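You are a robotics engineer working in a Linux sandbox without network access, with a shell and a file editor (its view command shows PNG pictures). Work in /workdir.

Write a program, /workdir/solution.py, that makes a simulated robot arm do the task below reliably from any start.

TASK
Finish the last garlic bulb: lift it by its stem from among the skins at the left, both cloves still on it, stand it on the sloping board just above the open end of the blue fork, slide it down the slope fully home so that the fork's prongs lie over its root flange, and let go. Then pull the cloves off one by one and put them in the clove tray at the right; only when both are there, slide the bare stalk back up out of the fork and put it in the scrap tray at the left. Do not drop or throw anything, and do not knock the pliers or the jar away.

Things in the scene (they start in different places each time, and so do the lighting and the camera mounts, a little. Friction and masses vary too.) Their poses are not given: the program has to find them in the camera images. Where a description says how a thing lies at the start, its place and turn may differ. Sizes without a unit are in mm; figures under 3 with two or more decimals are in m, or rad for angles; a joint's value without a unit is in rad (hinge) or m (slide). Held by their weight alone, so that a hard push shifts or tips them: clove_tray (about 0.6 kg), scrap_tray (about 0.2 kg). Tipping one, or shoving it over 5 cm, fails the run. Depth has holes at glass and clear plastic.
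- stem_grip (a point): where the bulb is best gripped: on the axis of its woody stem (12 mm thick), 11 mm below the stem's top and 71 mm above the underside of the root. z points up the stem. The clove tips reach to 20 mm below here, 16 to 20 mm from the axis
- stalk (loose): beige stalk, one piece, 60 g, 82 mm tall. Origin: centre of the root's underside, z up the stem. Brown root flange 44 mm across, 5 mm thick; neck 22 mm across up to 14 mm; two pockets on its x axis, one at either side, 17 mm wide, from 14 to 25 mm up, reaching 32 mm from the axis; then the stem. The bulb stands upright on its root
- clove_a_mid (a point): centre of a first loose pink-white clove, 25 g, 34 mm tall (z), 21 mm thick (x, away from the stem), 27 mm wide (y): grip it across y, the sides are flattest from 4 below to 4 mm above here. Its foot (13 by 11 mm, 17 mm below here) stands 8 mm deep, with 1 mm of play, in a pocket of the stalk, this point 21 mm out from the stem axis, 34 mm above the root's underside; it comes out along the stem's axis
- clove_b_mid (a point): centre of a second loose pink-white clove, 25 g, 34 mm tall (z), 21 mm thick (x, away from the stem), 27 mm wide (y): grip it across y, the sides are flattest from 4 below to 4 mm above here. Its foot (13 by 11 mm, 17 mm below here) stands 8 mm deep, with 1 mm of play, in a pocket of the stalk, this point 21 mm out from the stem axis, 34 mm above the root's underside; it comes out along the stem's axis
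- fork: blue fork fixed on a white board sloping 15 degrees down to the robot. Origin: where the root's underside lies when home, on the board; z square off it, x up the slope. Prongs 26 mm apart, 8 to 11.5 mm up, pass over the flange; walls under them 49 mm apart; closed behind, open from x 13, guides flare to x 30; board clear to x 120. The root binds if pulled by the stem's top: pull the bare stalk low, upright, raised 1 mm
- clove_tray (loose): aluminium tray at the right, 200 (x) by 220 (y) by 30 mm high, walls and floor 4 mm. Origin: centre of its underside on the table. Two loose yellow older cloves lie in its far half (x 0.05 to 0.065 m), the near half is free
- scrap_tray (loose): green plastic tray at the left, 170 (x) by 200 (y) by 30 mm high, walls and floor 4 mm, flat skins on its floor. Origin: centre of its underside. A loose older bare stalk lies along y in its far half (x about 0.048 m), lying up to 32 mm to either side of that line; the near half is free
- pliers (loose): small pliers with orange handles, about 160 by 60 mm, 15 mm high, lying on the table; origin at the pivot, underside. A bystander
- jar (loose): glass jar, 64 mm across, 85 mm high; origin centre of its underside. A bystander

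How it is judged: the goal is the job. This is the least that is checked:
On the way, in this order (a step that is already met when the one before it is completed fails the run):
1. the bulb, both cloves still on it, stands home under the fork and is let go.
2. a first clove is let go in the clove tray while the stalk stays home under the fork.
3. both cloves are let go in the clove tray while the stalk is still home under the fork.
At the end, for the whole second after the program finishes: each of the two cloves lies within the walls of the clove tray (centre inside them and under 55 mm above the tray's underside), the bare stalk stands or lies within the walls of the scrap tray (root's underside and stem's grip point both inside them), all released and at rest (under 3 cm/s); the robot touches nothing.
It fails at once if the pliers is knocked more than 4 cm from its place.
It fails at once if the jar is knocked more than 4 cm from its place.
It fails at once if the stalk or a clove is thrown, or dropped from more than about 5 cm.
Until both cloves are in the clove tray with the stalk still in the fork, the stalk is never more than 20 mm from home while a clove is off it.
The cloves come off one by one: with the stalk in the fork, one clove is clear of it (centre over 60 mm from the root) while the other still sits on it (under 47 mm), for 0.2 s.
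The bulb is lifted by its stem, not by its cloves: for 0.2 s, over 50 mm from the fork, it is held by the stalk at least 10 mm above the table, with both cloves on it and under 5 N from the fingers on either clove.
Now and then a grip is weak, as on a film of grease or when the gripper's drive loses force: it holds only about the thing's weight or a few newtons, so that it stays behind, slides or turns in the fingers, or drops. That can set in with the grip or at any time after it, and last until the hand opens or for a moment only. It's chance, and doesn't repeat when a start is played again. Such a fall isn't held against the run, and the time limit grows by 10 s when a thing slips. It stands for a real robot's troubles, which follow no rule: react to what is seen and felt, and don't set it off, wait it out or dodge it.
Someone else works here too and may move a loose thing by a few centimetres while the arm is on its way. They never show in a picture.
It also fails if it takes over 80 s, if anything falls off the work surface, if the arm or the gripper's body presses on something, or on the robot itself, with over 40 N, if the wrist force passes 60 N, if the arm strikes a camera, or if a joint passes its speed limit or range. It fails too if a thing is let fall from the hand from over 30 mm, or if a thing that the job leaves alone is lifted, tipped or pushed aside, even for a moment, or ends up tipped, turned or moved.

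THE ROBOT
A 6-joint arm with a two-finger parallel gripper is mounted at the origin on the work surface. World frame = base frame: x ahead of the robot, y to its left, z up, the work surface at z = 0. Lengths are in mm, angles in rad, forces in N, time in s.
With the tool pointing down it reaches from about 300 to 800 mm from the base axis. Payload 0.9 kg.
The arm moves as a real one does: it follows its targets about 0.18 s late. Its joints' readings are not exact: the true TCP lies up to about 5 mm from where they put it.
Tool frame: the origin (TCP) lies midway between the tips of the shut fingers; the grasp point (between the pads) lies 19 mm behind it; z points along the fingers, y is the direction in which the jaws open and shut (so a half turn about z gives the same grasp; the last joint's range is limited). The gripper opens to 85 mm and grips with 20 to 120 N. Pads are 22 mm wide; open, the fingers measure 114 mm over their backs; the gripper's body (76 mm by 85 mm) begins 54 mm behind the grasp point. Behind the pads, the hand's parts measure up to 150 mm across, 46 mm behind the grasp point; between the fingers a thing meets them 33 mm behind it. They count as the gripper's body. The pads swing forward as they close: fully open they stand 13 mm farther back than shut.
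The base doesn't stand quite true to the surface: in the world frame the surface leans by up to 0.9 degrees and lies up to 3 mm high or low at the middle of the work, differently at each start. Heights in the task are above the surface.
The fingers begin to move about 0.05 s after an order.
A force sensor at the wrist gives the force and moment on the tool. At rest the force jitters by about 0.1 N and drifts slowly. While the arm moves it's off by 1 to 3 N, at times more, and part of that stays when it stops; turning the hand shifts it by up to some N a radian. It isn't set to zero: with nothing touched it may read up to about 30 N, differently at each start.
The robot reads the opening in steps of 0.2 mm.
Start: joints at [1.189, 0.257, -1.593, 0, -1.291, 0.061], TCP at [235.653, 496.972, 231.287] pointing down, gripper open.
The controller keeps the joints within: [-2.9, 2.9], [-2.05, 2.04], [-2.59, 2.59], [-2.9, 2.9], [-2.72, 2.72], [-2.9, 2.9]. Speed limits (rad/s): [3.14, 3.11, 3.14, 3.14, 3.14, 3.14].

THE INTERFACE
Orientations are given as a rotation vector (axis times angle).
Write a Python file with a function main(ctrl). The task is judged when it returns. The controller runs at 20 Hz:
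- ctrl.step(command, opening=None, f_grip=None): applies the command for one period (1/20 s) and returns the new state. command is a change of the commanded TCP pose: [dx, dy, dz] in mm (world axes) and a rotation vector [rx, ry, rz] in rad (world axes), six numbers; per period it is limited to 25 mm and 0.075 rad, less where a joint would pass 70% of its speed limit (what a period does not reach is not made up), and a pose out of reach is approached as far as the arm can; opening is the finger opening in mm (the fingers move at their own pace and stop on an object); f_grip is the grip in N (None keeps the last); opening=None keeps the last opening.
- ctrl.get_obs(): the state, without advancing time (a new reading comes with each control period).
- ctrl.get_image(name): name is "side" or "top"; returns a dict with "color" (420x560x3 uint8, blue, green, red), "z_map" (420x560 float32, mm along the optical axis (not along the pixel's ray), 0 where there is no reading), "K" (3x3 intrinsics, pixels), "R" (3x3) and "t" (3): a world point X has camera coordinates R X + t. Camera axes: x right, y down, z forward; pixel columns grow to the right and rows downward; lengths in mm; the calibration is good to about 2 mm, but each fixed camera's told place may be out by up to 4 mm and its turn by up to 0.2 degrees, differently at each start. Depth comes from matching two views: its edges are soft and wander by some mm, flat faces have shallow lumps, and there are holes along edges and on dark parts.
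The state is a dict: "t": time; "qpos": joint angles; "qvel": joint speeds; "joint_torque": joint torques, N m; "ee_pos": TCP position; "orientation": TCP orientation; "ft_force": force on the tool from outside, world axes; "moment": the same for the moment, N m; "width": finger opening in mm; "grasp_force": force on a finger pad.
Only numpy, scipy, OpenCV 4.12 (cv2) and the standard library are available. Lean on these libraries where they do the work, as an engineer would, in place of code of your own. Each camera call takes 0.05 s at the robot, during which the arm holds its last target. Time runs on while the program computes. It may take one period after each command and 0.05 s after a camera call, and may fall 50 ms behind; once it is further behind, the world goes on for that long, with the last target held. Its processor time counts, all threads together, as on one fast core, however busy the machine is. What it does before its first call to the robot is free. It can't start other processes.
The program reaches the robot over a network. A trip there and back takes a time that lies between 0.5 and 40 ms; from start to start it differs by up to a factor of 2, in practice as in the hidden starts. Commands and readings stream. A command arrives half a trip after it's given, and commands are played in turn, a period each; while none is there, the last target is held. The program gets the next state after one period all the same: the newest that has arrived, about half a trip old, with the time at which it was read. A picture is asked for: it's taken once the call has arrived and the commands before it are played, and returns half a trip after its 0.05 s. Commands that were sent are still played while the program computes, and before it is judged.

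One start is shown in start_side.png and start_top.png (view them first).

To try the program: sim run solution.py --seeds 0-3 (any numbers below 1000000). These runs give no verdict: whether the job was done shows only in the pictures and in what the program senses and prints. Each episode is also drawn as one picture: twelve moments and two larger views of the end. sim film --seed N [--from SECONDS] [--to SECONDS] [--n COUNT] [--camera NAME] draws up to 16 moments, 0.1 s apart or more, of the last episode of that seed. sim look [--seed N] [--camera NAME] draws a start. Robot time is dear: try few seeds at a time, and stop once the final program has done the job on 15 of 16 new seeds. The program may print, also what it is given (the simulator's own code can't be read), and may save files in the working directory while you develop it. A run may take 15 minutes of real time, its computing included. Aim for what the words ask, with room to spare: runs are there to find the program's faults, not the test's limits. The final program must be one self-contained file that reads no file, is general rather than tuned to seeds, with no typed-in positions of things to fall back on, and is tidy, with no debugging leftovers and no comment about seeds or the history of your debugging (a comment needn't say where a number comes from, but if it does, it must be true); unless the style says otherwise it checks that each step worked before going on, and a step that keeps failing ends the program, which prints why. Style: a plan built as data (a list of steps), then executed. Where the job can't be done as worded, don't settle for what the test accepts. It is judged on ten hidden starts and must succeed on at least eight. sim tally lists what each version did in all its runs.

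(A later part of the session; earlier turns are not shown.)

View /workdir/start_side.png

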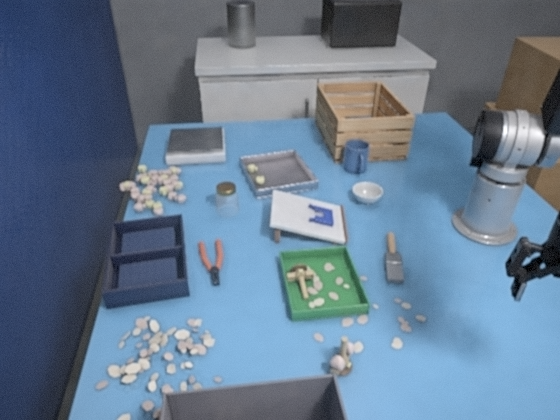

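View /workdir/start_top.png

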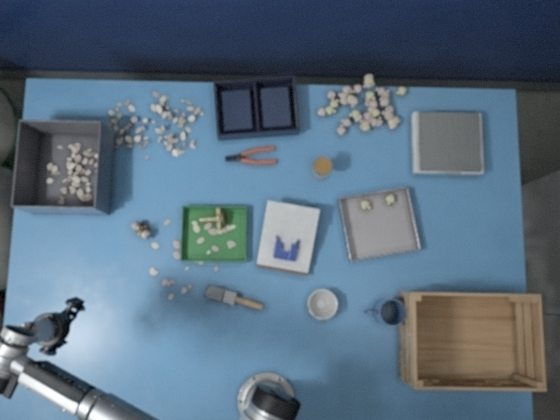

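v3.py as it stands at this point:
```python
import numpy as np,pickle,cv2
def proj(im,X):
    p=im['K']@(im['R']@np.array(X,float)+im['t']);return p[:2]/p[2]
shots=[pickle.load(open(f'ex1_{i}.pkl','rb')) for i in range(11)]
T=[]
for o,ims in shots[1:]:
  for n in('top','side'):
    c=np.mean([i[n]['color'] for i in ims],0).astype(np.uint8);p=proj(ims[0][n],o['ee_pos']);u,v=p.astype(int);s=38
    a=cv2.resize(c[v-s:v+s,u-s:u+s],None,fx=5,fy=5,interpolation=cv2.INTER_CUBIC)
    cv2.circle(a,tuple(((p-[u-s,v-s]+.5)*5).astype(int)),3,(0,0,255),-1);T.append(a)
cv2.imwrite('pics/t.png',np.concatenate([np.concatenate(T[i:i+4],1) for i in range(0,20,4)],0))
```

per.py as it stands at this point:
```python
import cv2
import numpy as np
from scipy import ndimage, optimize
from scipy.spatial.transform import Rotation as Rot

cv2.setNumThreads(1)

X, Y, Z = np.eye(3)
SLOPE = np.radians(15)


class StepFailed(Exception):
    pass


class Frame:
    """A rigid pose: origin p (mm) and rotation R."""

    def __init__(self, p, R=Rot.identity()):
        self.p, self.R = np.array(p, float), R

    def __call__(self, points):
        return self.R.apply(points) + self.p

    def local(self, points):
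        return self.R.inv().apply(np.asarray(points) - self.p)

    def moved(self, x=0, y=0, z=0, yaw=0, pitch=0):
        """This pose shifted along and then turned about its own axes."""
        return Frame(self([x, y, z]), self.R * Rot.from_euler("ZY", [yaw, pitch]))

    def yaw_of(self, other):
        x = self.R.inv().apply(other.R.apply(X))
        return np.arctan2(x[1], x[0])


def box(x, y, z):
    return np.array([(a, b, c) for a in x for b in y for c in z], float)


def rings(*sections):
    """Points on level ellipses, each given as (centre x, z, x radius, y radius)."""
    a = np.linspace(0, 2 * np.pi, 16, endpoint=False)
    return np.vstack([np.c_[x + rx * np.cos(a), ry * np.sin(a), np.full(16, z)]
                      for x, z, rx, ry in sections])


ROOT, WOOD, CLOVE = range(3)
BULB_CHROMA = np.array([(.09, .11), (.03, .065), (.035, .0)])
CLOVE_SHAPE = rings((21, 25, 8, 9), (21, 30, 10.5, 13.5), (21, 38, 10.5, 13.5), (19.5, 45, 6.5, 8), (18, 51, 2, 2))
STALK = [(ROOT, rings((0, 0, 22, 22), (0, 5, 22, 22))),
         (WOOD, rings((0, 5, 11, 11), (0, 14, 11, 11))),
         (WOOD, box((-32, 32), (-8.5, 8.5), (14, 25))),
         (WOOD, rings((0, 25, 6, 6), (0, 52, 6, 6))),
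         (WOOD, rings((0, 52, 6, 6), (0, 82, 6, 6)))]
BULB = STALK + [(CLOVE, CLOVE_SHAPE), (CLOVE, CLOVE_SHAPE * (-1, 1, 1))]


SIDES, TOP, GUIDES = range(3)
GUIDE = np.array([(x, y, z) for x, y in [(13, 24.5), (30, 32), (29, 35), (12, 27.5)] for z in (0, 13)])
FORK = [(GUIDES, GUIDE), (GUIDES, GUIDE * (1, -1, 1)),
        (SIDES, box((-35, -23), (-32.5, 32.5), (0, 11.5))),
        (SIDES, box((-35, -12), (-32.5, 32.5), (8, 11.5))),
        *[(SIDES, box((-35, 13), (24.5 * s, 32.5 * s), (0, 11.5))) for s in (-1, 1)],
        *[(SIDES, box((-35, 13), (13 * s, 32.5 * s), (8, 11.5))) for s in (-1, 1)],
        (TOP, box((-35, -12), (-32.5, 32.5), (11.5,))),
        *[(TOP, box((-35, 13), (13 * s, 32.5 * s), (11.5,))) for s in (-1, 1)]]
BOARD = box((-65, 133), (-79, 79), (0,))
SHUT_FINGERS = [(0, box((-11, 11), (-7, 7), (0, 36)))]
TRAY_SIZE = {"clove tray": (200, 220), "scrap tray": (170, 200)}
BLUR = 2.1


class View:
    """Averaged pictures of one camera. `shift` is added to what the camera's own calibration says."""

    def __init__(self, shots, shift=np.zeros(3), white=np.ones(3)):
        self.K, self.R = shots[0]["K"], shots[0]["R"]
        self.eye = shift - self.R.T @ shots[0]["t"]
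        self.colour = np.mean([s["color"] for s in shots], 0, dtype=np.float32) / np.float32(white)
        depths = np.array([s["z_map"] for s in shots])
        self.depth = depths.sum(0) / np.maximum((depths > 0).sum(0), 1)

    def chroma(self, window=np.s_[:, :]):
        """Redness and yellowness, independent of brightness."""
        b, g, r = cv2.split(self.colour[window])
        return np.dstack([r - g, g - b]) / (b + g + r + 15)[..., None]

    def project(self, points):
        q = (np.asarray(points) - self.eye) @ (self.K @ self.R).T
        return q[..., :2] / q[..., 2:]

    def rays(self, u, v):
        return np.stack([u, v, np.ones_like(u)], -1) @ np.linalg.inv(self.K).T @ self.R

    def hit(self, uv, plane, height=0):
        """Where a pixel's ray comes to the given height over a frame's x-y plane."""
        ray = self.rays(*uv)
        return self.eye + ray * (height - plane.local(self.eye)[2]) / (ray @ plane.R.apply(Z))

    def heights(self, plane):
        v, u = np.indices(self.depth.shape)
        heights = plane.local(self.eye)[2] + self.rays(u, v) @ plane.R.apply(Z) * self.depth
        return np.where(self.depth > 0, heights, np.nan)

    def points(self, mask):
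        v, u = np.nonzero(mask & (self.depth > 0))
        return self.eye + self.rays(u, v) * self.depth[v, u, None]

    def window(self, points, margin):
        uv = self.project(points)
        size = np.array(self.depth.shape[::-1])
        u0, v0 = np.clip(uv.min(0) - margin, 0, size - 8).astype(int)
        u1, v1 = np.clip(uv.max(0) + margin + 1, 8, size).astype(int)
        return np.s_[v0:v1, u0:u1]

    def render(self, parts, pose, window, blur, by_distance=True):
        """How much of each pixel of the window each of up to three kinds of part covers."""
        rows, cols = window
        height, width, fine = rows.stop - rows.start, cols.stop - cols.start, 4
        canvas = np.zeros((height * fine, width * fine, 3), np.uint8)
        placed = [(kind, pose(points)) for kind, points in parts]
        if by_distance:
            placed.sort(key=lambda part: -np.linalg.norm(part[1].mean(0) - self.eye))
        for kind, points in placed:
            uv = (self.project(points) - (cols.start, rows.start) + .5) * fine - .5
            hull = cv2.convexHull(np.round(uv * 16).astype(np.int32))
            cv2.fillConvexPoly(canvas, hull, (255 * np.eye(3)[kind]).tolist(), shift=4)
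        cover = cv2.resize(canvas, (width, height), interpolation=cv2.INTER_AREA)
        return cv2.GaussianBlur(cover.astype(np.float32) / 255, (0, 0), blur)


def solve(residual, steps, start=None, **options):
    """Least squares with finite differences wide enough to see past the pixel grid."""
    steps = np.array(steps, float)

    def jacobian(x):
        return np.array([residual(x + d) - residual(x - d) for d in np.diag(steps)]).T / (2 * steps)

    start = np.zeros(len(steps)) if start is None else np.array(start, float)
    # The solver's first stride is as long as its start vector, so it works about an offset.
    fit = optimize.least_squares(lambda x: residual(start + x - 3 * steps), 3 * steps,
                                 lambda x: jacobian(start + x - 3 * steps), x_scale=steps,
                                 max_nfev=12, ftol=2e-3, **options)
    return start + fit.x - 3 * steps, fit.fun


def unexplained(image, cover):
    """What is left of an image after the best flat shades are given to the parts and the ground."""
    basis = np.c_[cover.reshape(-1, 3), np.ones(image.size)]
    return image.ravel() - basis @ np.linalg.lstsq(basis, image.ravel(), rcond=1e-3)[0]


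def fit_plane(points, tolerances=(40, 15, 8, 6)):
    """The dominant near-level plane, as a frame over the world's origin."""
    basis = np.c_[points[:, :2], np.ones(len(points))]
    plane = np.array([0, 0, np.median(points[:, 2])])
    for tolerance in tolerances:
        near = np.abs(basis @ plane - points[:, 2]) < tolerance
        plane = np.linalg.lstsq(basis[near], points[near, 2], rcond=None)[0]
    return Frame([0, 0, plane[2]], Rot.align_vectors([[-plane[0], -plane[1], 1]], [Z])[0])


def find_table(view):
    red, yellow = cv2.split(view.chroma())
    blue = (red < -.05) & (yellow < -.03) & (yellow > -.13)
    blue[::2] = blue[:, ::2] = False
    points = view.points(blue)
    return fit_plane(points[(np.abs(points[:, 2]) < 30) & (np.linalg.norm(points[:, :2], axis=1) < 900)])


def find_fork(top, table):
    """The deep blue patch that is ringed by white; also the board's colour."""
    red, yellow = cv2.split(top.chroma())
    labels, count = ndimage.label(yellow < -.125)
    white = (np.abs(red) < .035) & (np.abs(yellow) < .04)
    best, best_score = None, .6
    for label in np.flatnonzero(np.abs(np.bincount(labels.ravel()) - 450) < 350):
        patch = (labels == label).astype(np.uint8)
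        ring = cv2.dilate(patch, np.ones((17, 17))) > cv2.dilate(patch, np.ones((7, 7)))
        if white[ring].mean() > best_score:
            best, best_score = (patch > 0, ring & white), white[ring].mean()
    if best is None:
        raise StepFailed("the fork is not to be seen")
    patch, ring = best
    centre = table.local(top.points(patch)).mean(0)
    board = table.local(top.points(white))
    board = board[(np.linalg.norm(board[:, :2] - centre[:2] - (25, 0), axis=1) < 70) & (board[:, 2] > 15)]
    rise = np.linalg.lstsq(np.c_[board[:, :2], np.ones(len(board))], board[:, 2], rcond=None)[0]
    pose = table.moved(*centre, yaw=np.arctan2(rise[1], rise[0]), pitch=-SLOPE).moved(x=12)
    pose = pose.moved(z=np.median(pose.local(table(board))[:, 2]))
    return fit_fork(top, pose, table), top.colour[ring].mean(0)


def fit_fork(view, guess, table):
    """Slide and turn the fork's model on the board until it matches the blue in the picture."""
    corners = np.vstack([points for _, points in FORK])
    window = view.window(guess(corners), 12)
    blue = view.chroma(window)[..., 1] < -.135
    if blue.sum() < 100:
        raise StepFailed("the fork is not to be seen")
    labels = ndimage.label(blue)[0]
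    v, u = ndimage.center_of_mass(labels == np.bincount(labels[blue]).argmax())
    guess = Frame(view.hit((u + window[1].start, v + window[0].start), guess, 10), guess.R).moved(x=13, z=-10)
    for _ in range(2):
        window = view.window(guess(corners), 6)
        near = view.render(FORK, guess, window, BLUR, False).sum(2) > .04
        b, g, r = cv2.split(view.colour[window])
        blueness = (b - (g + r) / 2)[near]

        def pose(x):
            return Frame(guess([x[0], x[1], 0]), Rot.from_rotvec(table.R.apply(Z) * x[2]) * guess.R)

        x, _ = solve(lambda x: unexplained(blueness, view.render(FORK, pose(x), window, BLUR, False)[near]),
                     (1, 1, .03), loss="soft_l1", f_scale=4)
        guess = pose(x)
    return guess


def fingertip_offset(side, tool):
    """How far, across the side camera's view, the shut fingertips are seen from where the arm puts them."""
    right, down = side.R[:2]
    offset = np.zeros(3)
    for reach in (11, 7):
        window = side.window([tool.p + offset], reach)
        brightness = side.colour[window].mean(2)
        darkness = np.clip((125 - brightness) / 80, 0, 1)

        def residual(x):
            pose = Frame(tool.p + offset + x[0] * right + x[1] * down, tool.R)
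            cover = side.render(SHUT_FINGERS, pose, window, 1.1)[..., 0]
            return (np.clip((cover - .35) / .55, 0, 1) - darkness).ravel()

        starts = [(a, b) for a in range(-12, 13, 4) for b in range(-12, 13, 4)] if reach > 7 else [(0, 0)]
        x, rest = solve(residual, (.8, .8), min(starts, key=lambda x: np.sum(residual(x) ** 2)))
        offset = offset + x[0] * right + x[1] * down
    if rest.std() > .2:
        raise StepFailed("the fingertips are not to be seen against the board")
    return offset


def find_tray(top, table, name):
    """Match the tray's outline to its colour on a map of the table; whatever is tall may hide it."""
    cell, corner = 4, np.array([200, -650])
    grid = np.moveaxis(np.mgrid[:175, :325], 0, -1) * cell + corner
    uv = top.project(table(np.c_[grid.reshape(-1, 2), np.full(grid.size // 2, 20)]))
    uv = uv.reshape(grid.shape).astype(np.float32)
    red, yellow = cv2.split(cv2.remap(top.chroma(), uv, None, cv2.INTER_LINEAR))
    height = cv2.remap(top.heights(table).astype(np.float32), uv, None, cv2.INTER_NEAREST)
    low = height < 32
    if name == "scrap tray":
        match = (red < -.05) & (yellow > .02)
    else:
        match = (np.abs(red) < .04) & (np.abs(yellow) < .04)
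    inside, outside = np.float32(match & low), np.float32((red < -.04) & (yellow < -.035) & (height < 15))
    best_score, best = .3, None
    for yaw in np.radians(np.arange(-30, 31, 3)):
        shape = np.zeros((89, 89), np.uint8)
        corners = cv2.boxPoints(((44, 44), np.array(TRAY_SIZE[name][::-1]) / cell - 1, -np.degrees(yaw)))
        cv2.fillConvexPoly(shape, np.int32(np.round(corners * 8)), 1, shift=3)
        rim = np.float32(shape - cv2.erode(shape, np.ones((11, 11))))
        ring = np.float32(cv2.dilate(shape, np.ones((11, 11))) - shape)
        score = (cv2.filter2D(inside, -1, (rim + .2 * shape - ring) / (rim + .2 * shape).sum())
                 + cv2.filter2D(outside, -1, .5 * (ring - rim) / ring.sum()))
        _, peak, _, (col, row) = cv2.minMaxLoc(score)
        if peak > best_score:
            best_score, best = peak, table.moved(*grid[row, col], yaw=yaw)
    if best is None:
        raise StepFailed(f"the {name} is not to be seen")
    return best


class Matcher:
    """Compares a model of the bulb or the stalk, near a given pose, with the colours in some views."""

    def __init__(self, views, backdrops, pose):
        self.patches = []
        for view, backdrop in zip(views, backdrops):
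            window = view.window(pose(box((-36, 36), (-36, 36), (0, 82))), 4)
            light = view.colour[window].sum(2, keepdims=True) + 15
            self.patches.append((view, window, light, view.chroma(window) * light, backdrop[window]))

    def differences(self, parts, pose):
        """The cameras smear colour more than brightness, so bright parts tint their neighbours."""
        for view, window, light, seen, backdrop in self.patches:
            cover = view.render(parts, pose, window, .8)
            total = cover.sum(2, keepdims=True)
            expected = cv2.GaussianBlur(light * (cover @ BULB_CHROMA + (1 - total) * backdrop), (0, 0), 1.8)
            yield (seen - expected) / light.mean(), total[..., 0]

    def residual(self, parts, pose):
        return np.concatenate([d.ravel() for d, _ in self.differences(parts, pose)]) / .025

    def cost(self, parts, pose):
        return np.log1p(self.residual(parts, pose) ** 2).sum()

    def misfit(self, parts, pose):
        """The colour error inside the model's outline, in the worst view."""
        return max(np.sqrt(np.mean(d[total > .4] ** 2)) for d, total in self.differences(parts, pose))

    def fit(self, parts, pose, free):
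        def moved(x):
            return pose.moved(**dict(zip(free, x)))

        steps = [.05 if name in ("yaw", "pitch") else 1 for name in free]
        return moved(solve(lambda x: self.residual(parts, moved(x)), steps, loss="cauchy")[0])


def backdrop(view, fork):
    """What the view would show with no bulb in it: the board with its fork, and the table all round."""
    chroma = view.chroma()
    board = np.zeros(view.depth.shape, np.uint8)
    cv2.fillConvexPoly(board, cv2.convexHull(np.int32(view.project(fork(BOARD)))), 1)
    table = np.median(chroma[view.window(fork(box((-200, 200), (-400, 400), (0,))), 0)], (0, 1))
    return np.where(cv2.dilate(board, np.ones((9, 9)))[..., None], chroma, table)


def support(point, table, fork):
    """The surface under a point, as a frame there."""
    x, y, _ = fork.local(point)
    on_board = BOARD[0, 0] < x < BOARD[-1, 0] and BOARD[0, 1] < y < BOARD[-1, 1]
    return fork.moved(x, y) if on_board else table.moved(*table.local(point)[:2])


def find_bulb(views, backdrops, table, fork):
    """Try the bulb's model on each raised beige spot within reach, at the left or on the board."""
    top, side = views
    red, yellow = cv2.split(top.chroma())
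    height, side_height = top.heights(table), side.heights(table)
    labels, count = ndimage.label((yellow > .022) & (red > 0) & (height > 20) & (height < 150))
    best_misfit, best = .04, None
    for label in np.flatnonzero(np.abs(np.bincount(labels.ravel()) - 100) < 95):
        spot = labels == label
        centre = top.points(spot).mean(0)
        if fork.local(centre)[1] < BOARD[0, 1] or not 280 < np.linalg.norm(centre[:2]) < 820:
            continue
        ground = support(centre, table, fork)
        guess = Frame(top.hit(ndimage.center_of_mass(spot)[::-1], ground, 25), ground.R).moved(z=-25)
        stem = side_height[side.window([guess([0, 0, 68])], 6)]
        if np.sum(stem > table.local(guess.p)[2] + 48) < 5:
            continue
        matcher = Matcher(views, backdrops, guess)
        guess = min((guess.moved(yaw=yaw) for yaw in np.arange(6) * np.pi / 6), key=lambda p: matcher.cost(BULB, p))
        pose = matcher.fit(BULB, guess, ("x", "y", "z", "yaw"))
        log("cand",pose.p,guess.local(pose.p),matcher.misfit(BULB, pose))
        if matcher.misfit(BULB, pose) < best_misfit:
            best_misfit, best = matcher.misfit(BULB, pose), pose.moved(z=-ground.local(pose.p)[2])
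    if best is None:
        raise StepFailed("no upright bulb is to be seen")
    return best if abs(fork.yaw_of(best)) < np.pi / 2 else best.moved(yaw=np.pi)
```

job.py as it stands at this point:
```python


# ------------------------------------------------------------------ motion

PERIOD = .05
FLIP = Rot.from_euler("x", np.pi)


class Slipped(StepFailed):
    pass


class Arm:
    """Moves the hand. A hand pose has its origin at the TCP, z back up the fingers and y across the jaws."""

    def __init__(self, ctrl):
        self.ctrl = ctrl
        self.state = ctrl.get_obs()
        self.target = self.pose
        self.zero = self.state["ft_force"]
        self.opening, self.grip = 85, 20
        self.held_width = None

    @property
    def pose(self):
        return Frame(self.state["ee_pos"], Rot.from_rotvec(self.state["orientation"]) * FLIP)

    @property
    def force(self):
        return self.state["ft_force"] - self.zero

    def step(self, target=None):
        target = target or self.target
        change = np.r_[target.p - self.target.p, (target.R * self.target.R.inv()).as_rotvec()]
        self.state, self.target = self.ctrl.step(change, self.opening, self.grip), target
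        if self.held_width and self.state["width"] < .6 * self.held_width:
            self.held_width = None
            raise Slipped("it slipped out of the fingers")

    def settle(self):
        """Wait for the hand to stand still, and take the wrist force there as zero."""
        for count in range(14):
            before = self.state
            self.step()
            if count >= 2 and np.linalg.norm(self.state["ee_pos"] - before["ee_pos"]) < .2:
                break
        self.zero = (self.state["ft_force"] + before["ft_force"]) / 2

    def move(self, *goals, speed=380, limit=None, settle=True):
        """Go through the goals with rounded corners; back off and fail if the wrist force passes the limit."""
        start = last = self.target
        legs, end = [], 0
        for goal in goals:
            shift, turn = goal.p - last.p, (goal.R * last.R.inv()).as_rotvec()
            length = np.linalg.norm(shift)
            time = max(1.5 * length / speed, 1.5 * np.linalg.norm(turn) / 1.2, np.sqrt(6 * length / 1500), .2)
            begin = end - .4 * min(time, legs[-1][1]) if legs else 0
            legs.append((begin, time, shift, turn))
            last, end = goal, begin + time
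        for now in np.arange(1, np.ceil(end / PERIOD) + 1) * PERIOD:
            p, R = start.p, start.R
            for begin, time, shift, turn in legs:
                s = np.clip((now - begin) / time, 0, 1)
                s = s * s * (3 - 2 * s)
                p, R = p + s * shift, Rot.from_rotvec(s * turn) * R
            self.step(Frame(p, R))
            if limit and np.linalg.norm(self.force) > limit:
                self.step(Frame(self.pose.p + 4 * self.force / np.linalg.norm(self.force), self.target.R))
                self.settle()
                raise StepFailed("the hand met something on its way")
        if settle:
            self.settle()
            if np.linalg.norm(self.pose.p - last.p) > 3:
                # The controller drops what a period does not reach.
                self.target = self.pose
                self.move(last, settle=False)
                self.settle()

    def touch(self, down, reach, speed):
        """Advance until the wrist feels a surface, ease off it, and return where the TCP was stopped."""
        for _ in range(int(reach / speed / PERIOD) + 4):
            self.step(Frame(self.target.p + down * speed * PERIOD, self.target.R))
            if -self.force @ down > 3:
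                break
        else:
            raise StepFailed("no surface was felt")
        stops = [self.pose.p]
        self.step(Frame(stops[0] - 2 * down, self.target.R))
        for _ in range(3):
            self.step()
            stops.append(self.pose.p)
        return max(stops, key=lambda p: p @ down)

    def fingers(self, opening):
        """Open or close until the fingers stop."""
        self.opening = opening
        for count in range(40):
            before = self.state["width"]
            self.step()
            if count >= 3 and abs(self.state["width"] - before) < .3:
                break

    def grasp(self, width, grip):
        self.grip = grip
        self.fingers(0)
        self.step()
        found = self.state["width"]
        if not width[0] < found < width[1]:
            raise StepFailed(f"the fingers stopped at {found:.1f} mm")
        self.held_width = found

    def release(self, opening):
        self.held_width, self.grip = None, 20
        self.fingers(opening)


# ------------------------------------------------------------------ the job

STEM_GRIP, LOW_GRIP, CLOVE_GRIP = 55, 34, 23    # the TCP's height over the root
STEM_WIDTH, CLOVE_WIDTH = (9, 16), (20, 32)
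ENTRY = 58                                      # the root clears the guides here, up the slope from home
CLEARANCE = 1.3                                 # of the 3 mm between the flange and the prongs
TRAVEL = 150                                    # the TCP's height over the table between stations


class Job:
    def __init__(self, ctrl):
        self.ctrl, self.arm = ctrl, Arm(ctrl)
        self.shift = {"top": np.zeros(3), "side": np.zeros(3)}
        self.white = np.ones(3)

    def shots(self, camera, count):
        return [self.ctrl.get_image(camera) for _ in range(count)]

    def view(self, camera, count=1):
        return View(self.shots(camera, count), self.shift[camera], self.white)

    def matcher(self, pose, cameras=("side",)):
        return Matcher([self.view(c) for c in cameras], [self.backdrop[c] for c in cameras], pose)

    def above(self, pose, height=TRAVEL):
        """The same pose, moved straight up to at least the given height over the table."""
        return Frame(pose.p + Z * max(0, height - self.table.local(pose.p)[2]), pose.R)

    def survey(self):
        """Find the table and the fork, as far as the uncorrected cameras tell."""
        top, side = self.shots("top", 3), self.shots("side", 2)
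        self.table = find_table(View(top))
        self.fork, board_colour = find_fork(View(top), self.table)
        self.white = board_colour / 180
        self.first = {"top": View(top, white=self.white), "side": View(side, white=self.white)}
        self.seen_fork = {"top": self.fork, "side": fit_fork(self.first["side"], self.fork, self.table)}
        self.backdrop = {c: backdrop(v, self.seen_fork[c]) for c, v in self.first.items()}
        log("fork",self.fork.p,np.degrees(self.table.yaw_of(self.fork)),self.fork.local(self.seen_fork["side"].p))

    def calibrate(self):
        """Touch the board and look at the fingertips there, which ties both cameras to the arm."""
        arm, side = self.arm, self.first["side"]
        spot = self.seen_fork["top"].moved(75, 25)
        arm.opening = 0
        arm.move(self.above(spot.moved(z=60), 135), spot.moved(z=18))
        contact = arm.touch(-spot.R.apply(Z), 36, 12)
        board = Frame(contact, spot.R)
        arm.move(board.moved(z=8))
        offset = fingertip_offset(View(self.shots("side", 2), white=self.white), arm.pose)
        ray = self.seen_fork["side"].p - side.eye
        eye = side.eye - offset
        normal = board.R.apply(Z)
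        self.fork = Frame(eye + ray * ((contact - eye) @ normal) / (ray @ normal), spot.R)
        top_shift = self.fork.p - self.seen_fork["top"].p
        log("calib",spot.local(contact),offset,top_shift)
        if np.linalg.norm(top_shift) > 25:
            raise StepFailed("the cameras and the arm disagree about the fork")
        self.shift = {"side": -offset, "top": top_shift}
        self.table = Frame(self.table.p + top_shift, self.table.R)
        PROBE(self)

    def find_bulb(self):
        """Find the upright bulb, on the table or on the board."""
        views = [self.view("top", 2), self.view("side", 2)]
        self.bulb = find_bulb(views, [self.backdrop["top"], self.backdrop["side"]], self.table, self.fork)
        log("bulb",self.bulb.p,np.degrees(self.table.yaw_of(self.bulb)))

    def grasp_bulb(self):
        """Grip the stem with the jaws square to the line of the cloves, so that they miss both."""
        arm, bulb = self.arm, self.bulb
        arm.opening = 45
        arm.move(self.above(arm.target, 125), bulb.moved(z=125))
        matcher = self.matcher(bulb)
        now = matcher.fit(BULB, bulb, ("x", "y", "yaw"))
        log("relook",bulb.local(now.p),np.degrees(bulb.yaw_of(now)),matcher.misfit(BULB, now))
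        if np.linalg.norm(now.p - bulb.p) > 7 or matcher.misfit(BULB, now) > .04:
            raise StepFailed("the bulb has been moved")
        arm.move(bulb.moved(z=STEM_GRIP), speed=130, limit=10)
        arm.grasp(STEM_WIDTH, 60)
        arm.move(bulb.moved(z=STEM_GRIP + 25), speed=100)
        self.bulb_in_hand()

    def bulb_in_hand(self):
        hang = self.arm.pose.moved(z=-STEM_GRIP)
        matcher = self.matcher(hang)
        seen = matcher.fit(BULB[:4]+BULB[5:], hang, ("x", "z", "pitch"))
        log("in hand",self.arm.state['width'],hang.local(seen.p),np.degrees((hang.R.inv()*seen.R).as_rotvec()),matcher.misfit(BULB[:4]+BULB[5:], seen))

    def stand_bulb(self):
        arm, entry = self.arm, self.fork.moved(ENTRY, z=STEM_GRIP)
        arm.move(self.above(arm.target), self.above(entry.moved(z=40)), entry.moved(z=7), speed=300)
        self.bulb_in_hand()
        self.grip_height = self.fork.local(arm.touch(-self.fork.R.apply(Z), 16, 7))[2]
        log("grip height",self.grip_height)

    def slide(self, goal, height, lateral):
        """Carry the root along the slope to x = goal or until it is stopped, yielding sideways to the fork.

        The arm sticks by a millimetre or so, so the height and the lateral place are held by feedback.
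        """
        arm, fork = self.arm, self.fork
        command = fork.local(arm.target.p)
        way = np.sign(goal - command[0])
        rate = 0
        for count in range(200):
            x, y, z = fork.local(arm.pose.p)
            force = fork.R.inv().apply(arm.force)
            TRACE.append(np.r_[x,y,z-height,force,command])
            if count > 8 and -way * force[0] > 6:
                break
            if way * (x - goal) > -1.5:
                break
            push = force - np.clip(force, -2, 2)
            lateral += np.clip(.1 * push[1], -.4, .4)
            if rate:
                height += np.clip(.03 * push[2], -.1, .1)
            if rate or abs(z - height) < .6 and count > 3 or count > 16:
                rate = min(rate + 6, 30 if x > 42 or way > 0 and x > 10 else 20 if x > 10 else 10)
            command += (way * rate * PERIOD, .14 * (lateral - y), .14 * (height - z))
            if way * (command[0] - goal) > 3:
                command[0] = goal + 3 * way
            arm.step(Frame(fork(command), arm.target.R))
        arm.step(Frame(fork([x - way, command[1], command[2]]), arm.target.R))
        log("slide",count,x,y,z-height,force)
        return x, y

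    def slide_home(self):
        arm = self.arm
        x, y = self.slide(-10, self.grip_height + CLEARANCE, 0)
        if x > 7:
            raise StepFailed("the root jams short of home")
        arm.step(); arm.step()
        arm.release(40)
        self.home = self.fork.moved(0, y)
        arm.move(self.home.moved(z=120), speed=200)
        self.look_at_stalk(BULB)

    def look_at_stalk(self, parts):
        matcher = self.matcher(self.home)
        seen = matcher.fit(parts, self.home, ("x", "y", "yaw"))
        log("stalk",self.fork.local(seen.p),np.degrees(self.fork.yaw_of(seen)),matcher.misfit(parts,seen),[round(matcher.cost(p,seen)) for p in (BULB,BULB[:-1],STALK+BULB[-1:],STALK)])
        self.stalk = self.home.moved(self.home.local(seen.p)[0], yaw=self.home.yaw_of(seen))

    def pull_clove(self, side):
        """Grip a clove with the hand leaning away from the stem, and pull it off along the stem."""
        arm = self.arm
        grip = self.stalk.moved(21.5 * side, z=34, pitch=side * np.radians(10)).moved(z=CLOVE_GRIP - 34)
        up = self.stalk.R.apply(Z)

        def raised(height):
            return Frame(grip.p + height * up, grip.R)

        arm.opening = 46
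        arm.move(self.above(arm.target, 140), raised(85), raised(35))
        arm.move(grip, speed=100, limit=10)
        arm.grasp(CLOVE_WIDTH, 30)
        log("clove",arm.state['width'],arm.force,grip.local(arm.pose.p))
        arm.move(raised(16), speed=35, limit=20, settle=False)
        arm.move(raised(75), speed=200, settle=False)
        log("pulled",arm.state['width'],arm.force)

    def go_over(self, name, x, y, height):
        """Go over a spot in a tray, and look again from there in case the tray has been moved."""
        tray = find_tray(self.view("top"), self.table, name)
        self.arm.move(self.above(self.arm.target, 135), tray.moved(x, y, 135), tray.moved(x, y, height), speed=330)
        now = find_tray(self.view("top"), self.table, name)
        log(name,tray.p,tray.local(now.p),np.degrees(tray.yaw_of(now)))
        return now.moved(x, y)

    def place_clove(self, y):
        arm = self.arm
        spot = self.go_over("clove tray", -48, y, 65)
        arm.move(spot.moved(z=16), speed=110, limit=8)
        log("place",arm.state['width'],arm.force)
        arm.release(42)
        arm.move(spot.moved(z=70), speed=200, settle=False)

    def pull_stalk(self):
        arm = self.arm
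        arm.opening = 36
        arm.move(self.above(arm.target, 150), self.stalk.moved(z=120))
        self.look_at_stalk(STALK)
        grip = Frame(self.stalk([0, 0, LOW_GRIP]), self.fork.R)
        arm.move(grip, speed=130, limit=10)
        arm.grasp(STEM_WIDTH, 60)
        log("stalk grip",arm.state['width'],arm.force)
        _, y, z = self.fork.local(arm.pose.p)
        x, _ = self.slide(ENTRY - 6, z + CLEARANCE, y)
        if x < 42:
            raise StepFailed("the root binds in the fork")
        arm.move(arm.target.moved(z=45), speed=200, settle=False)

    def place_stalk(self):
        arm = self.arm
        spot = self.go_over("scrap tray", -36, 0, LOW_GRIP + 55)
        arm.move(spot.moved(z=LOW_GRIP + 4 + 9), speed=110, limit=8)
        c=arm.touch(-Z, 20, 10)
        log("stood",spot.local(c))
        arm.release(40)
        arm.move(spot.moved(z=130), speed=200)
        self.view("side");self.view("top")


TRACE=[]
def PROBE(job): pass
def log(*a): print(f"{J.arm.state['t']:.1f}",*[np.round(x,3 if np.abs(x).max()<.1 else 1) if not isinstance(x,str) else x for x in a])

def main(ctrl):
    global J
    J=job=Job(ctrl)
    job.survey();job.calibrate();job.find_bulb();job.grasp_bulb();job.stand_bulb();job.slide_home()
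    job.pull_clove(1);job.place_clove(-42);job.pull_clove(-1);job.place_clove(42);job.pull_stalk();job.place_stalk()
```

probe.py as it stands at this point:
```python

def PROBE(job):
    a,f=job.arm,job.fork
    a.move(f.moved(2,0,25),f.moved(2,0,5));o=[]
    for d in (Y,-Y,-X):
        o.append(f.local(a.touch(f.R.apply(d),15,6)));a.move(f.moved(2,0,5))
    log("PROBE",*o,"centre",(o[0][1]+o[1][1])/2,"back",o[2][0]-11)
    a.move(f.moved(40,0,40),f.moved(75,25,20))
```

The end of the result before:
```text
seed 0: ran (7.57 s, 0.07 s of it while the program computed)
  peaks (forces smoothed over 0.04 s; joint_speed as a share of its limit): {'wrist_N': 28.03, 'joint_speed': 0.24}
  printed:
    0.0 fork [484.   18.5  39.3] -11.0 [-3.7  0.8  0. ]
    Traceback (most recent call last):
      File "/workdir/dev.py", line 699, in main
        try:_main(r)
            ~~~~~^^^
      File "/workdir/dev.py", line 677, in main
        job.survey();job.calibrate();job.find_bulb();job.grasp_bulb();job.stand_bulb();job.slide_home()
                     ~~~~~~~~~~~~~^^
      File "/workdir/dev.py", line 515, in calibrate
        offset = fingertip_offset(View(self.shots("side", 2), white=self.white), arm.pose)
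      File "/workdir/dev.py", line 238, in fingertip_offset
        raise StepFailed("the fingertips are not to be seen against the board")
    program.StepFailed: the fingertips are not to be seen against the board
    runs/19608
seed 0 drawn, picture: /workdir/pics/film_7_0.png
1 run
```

```bash
cd /workdir; cat > t3.py <<'E'
import sys,pickle,glob
exec(open('per.py').read()+open('job.py').read())
T=[]
for d in sys.argv[1:]:
  L=[pickle.load(open(f,'rb')) for f in sorted(glob.glob(d+'/0*.pkl'))]
  for l in L:l[2]['z_map']=l[2]['z_map'].astype(np.float32)
  top=View([l[2] for l in L[:3]]);f,w=find_fork(top,find_table(top))
  v=View([l[2] for l in L[5:7]],white=w/180);o=L[5][1];P=Frame(o['ee_pos'],Rot.from_rotvec(o['orientation'])*FLIP)
  u0,v0=v.project(P.p).astype(int)-20
  if len(sys.argv)==2:np.set_printoptions(linewidth=200);print(v.colour[v0+8:v0+30,u0+8:u0+32].mean(2).astype(int))
  a=cv2.resize(v.colour[v0:v0+40,u0:u0+40].clip(0,255).astype(np.uint8),None,fx=10,fy=10,interpolation=cv2.INTER_CUBIC)
  try:off=fingertip_offset(v,P);print(off)
  except StepFailed:off=0;print('fail')
  cv2.polylines(a,[cv2.convexHull(np.int32((v.project(P(SHUT_FINGERS[0][1])+off)-(u0,v0)+.5)*10))],True,(0,0,255));T.append(a)
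while len(T)%4 and len(T)>4:T.append(a*0)
cv2.imwrite('pics/t.png',np.vstack([np.hstack(T[i:i+4]) for i in range(0,len(T),4)]))
E
python3 t3.py runs/19608
```

View /workdir/pics/t.png

```text
[[144 143 140 139 139 137 138 140 146 151 150 127  79  49  59  69  71  74  72  79  88  92  81  72]
 [142 142 141 140 135 135 136 140 141 145 138 112  73  47  54  64  77  74  68  68  76  82  81  96]
 [148 146 141 135 140 137 136 139 142 140 130 100  73  49  50  49  59  66  63  67  66  74  90 124]
 [149 147 141 138 139 137 135 132 138 134 117  91  71  49  30  23  28  41  33  43  58  83 113 161]
 [148 144 140 136 139 133 134 134 136 126 111  95  64  36  18  16  13  19  37  56  75 108 151 185]
 [148 142 139 138 133 134 134 136 127 113 106  95  65  32   4   4  10  27  75 113 130 151 185 203]
 [147 147 139 135 134 131 131 129 122 107 104  96  58  24   6   3  14  52 121 168 183 188 201 207]
 [146 143 140 135 134 131 128 126 114 103 101  85  52  12  13   4  28  86 151 194 205 205 204 206]
 [145 141 140 136 133 125 123 124 110 103 103  76  41  13  11  26  47 117 177 205 204 206 206 205]
 [149 145 144 135 130 125 126 118 116 109  93  64  29  18  13  25  67 140 193 207 206 204 203 203]
 [146 146 137 133 123 123 121 116 113 111  77  40  23  11  19  38  94 158 196 206 203 203 204 202]
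 [154 147 141 130 125 123 118 121 122 106  75  38  20  22  19  56 119 172 196 205 203 203 201 203]
 [164 155 146 143 137 135 132 126 130 120  97  73  60  54  57  84 138 181 196 200 203 202 200 200]
 [179 172 169 164 164 162 156 150 149 145 134 124 110 113 112 128 161 188 198 199 199 197 201 201]
 [195 191 186 186 186 185 182 175 173 167 159 152 154 154 160 165 177 192 194 197 198 198 197 198]
 [199 200 197 195 195 194 195 191 188 177 175 174 174 180 180 184 189 191 193 196 196 197 199 201]
 [205 205 199 197 199 198 197 197 194 185 184 186 189 191 188 189 189 190 192 197 197 196 198 197]
 [204 204 202 199 199 198 198 196 193 190 191 196 196 196 191 188 189 189 192 196 193 193 195 197]
 [206 205 205 204 200 199 200 196 194 190 193 195 196 197 191 191 189 191 191 193 192 194 195 198]
 [206 207 208 207 205 202 200 199 197 194 195 197 196 196 195 192 191 194 192 196 193 196 197 198]
 [205 210 206 208 208 206 205 204 199 198 198 197 197 195 193 192 194 198 199 198 198 198 197 197]
 [208 209 207 206 210 209 207 206 205 204 204 201 200 198 199 196 197 199 201 198 199 197 197 195]]
fail
```

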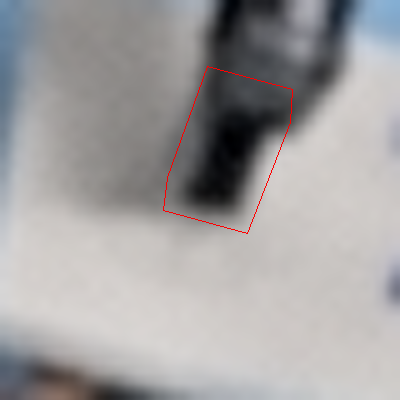

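```bash
cd /workdir; python3 - <<'E'
s=open('per.py').read()
a=s.index("def fingertip_offset");b=s.index("def find_tray")
s=s[:a]+s[b:]
s=s.replace("SHUT_FINGERS = [(0, box((-11, 11), (-7, 7), (0, 36)))]\n","")
open('per.py','w').write(s)
s=open('job.py').read()
a=s.index("    def calibrate");b=s.index("    def find_bulb")
s=s[:a]+'''    def calibrate(self):
        """Feel the board, the fork's side and the end of its slot, which ties both cameras to the arm."""
        arm, fork = self.arm, self.seen_fork["top"]
        along, across, up = fork.R.apply(np.eye(3))
        arm.opening = 0
        arm.move(self.above(fork.moved(-10, 56, 60), 125), fork.moved(-10, 56, 15))
        fork = fork.moved(z=fork.local(arm.touch(-up, 32, 13))[2])
        arm.move(fork.moved(-10, 56, 4), settle=False)
        fork = fork.moved(y=fork.local(arm.touch(-across, 36, 15))[1] - SIDE_TOUCH)
        arm.move(fork.moved(-10, SIDE_TOUCH + 5, 32), fork.moved(16, 0, 32), fork.moved(16, 0, 4))
        fork = fork.moved(x=fork.local(arm.touch(-along, 34, 15))[0] - SLOT_TOUCH)
        arm.move(fork.moved(8, 0, 40), settle=False)
        self.fork = fork
        self.shift = {camera: fork.p - seen.p for camera, seen in self.seen_fork.items()}
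        self.table = Frame(self.table.p + self.shift["top"], self.table.R)
        log("calib",*self.shift.values())
        PROBE(self)

'''+s[b:]
s=s.replace("ENTRY = 58 ","SIDE_TOUCH, SLOT_TOUCH = 39.5, -1\nENTRY = 58 ")
s=s.replace('''        self.first = {"top": View(top, white=self.white), "side": View(side, white=self.white)}
''','''        views = {"top": View(top, white=self.white), "side": View(side, white=self.white)}
''').replace('self.first["side"]','views["side"]').replace('self.first.items','views.items')
open('job.py','w').write(s)
E
sed -i 's/for d in (Y,-Y,-X)/for d in (Y,-Y)/; s/,"back",o\[2\]\[0\]-11//; s/,f.moved(75,25,20)//; s/f.moved(2,0/f.moved(6,0/g' probe.py
cat per.py job.py probe.py devtail.py > dev.py; sim run dev.py --seeds 0
```

```text
seed 0: ran (17.05 s, 0.09 s of it while the program computed)
  peaks (forces smoothed over 0.04 s; joint_speed as a share of its limit): {'wrist_N': 45.62, 'joint_speed': 0.24}
  printed:
    0.0 fork [484.   18.5  39.3] -11.0 [-3.7  0.8  0. ]
    8.9 calib [16.6 -0.8  2.2] [20.  -2.3  3.2]
    Traceback (most recent call last):
      File "/workdir/dev.py", line 673, in main
        try:_main(r)
            ~~~~~^^^
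      File "/workdir/dev.py", line 651, in main
        job.survey();job.calibrate();job.find_bulb();job.grasp_bulb();job.stand_bulb();job.slide_home()
                     ~~~~~~~~~~~~~^^
      File "/workdir/dev.py", line 500, in calibrate
        PROBE(self)
        ~~~~~^^^^^^
      File "/workdir/dev.py", line 658, in PROBE
        o.append(f.local(a.touch(f.R.apply(d),15,6)));a.move(f.moved(6,0,5))
                         ~~~~~~~^^^^^^^^^^^^^^^^^^^
      File "/workdir/dev.py", line 413, in touch
        raise StepFailed("no surface was felt")
    program.StepFailed: no surface was felt
    runs/19608
seed 0 drawn, picture: /workdir/pics/film_8_0.png
1 run
```

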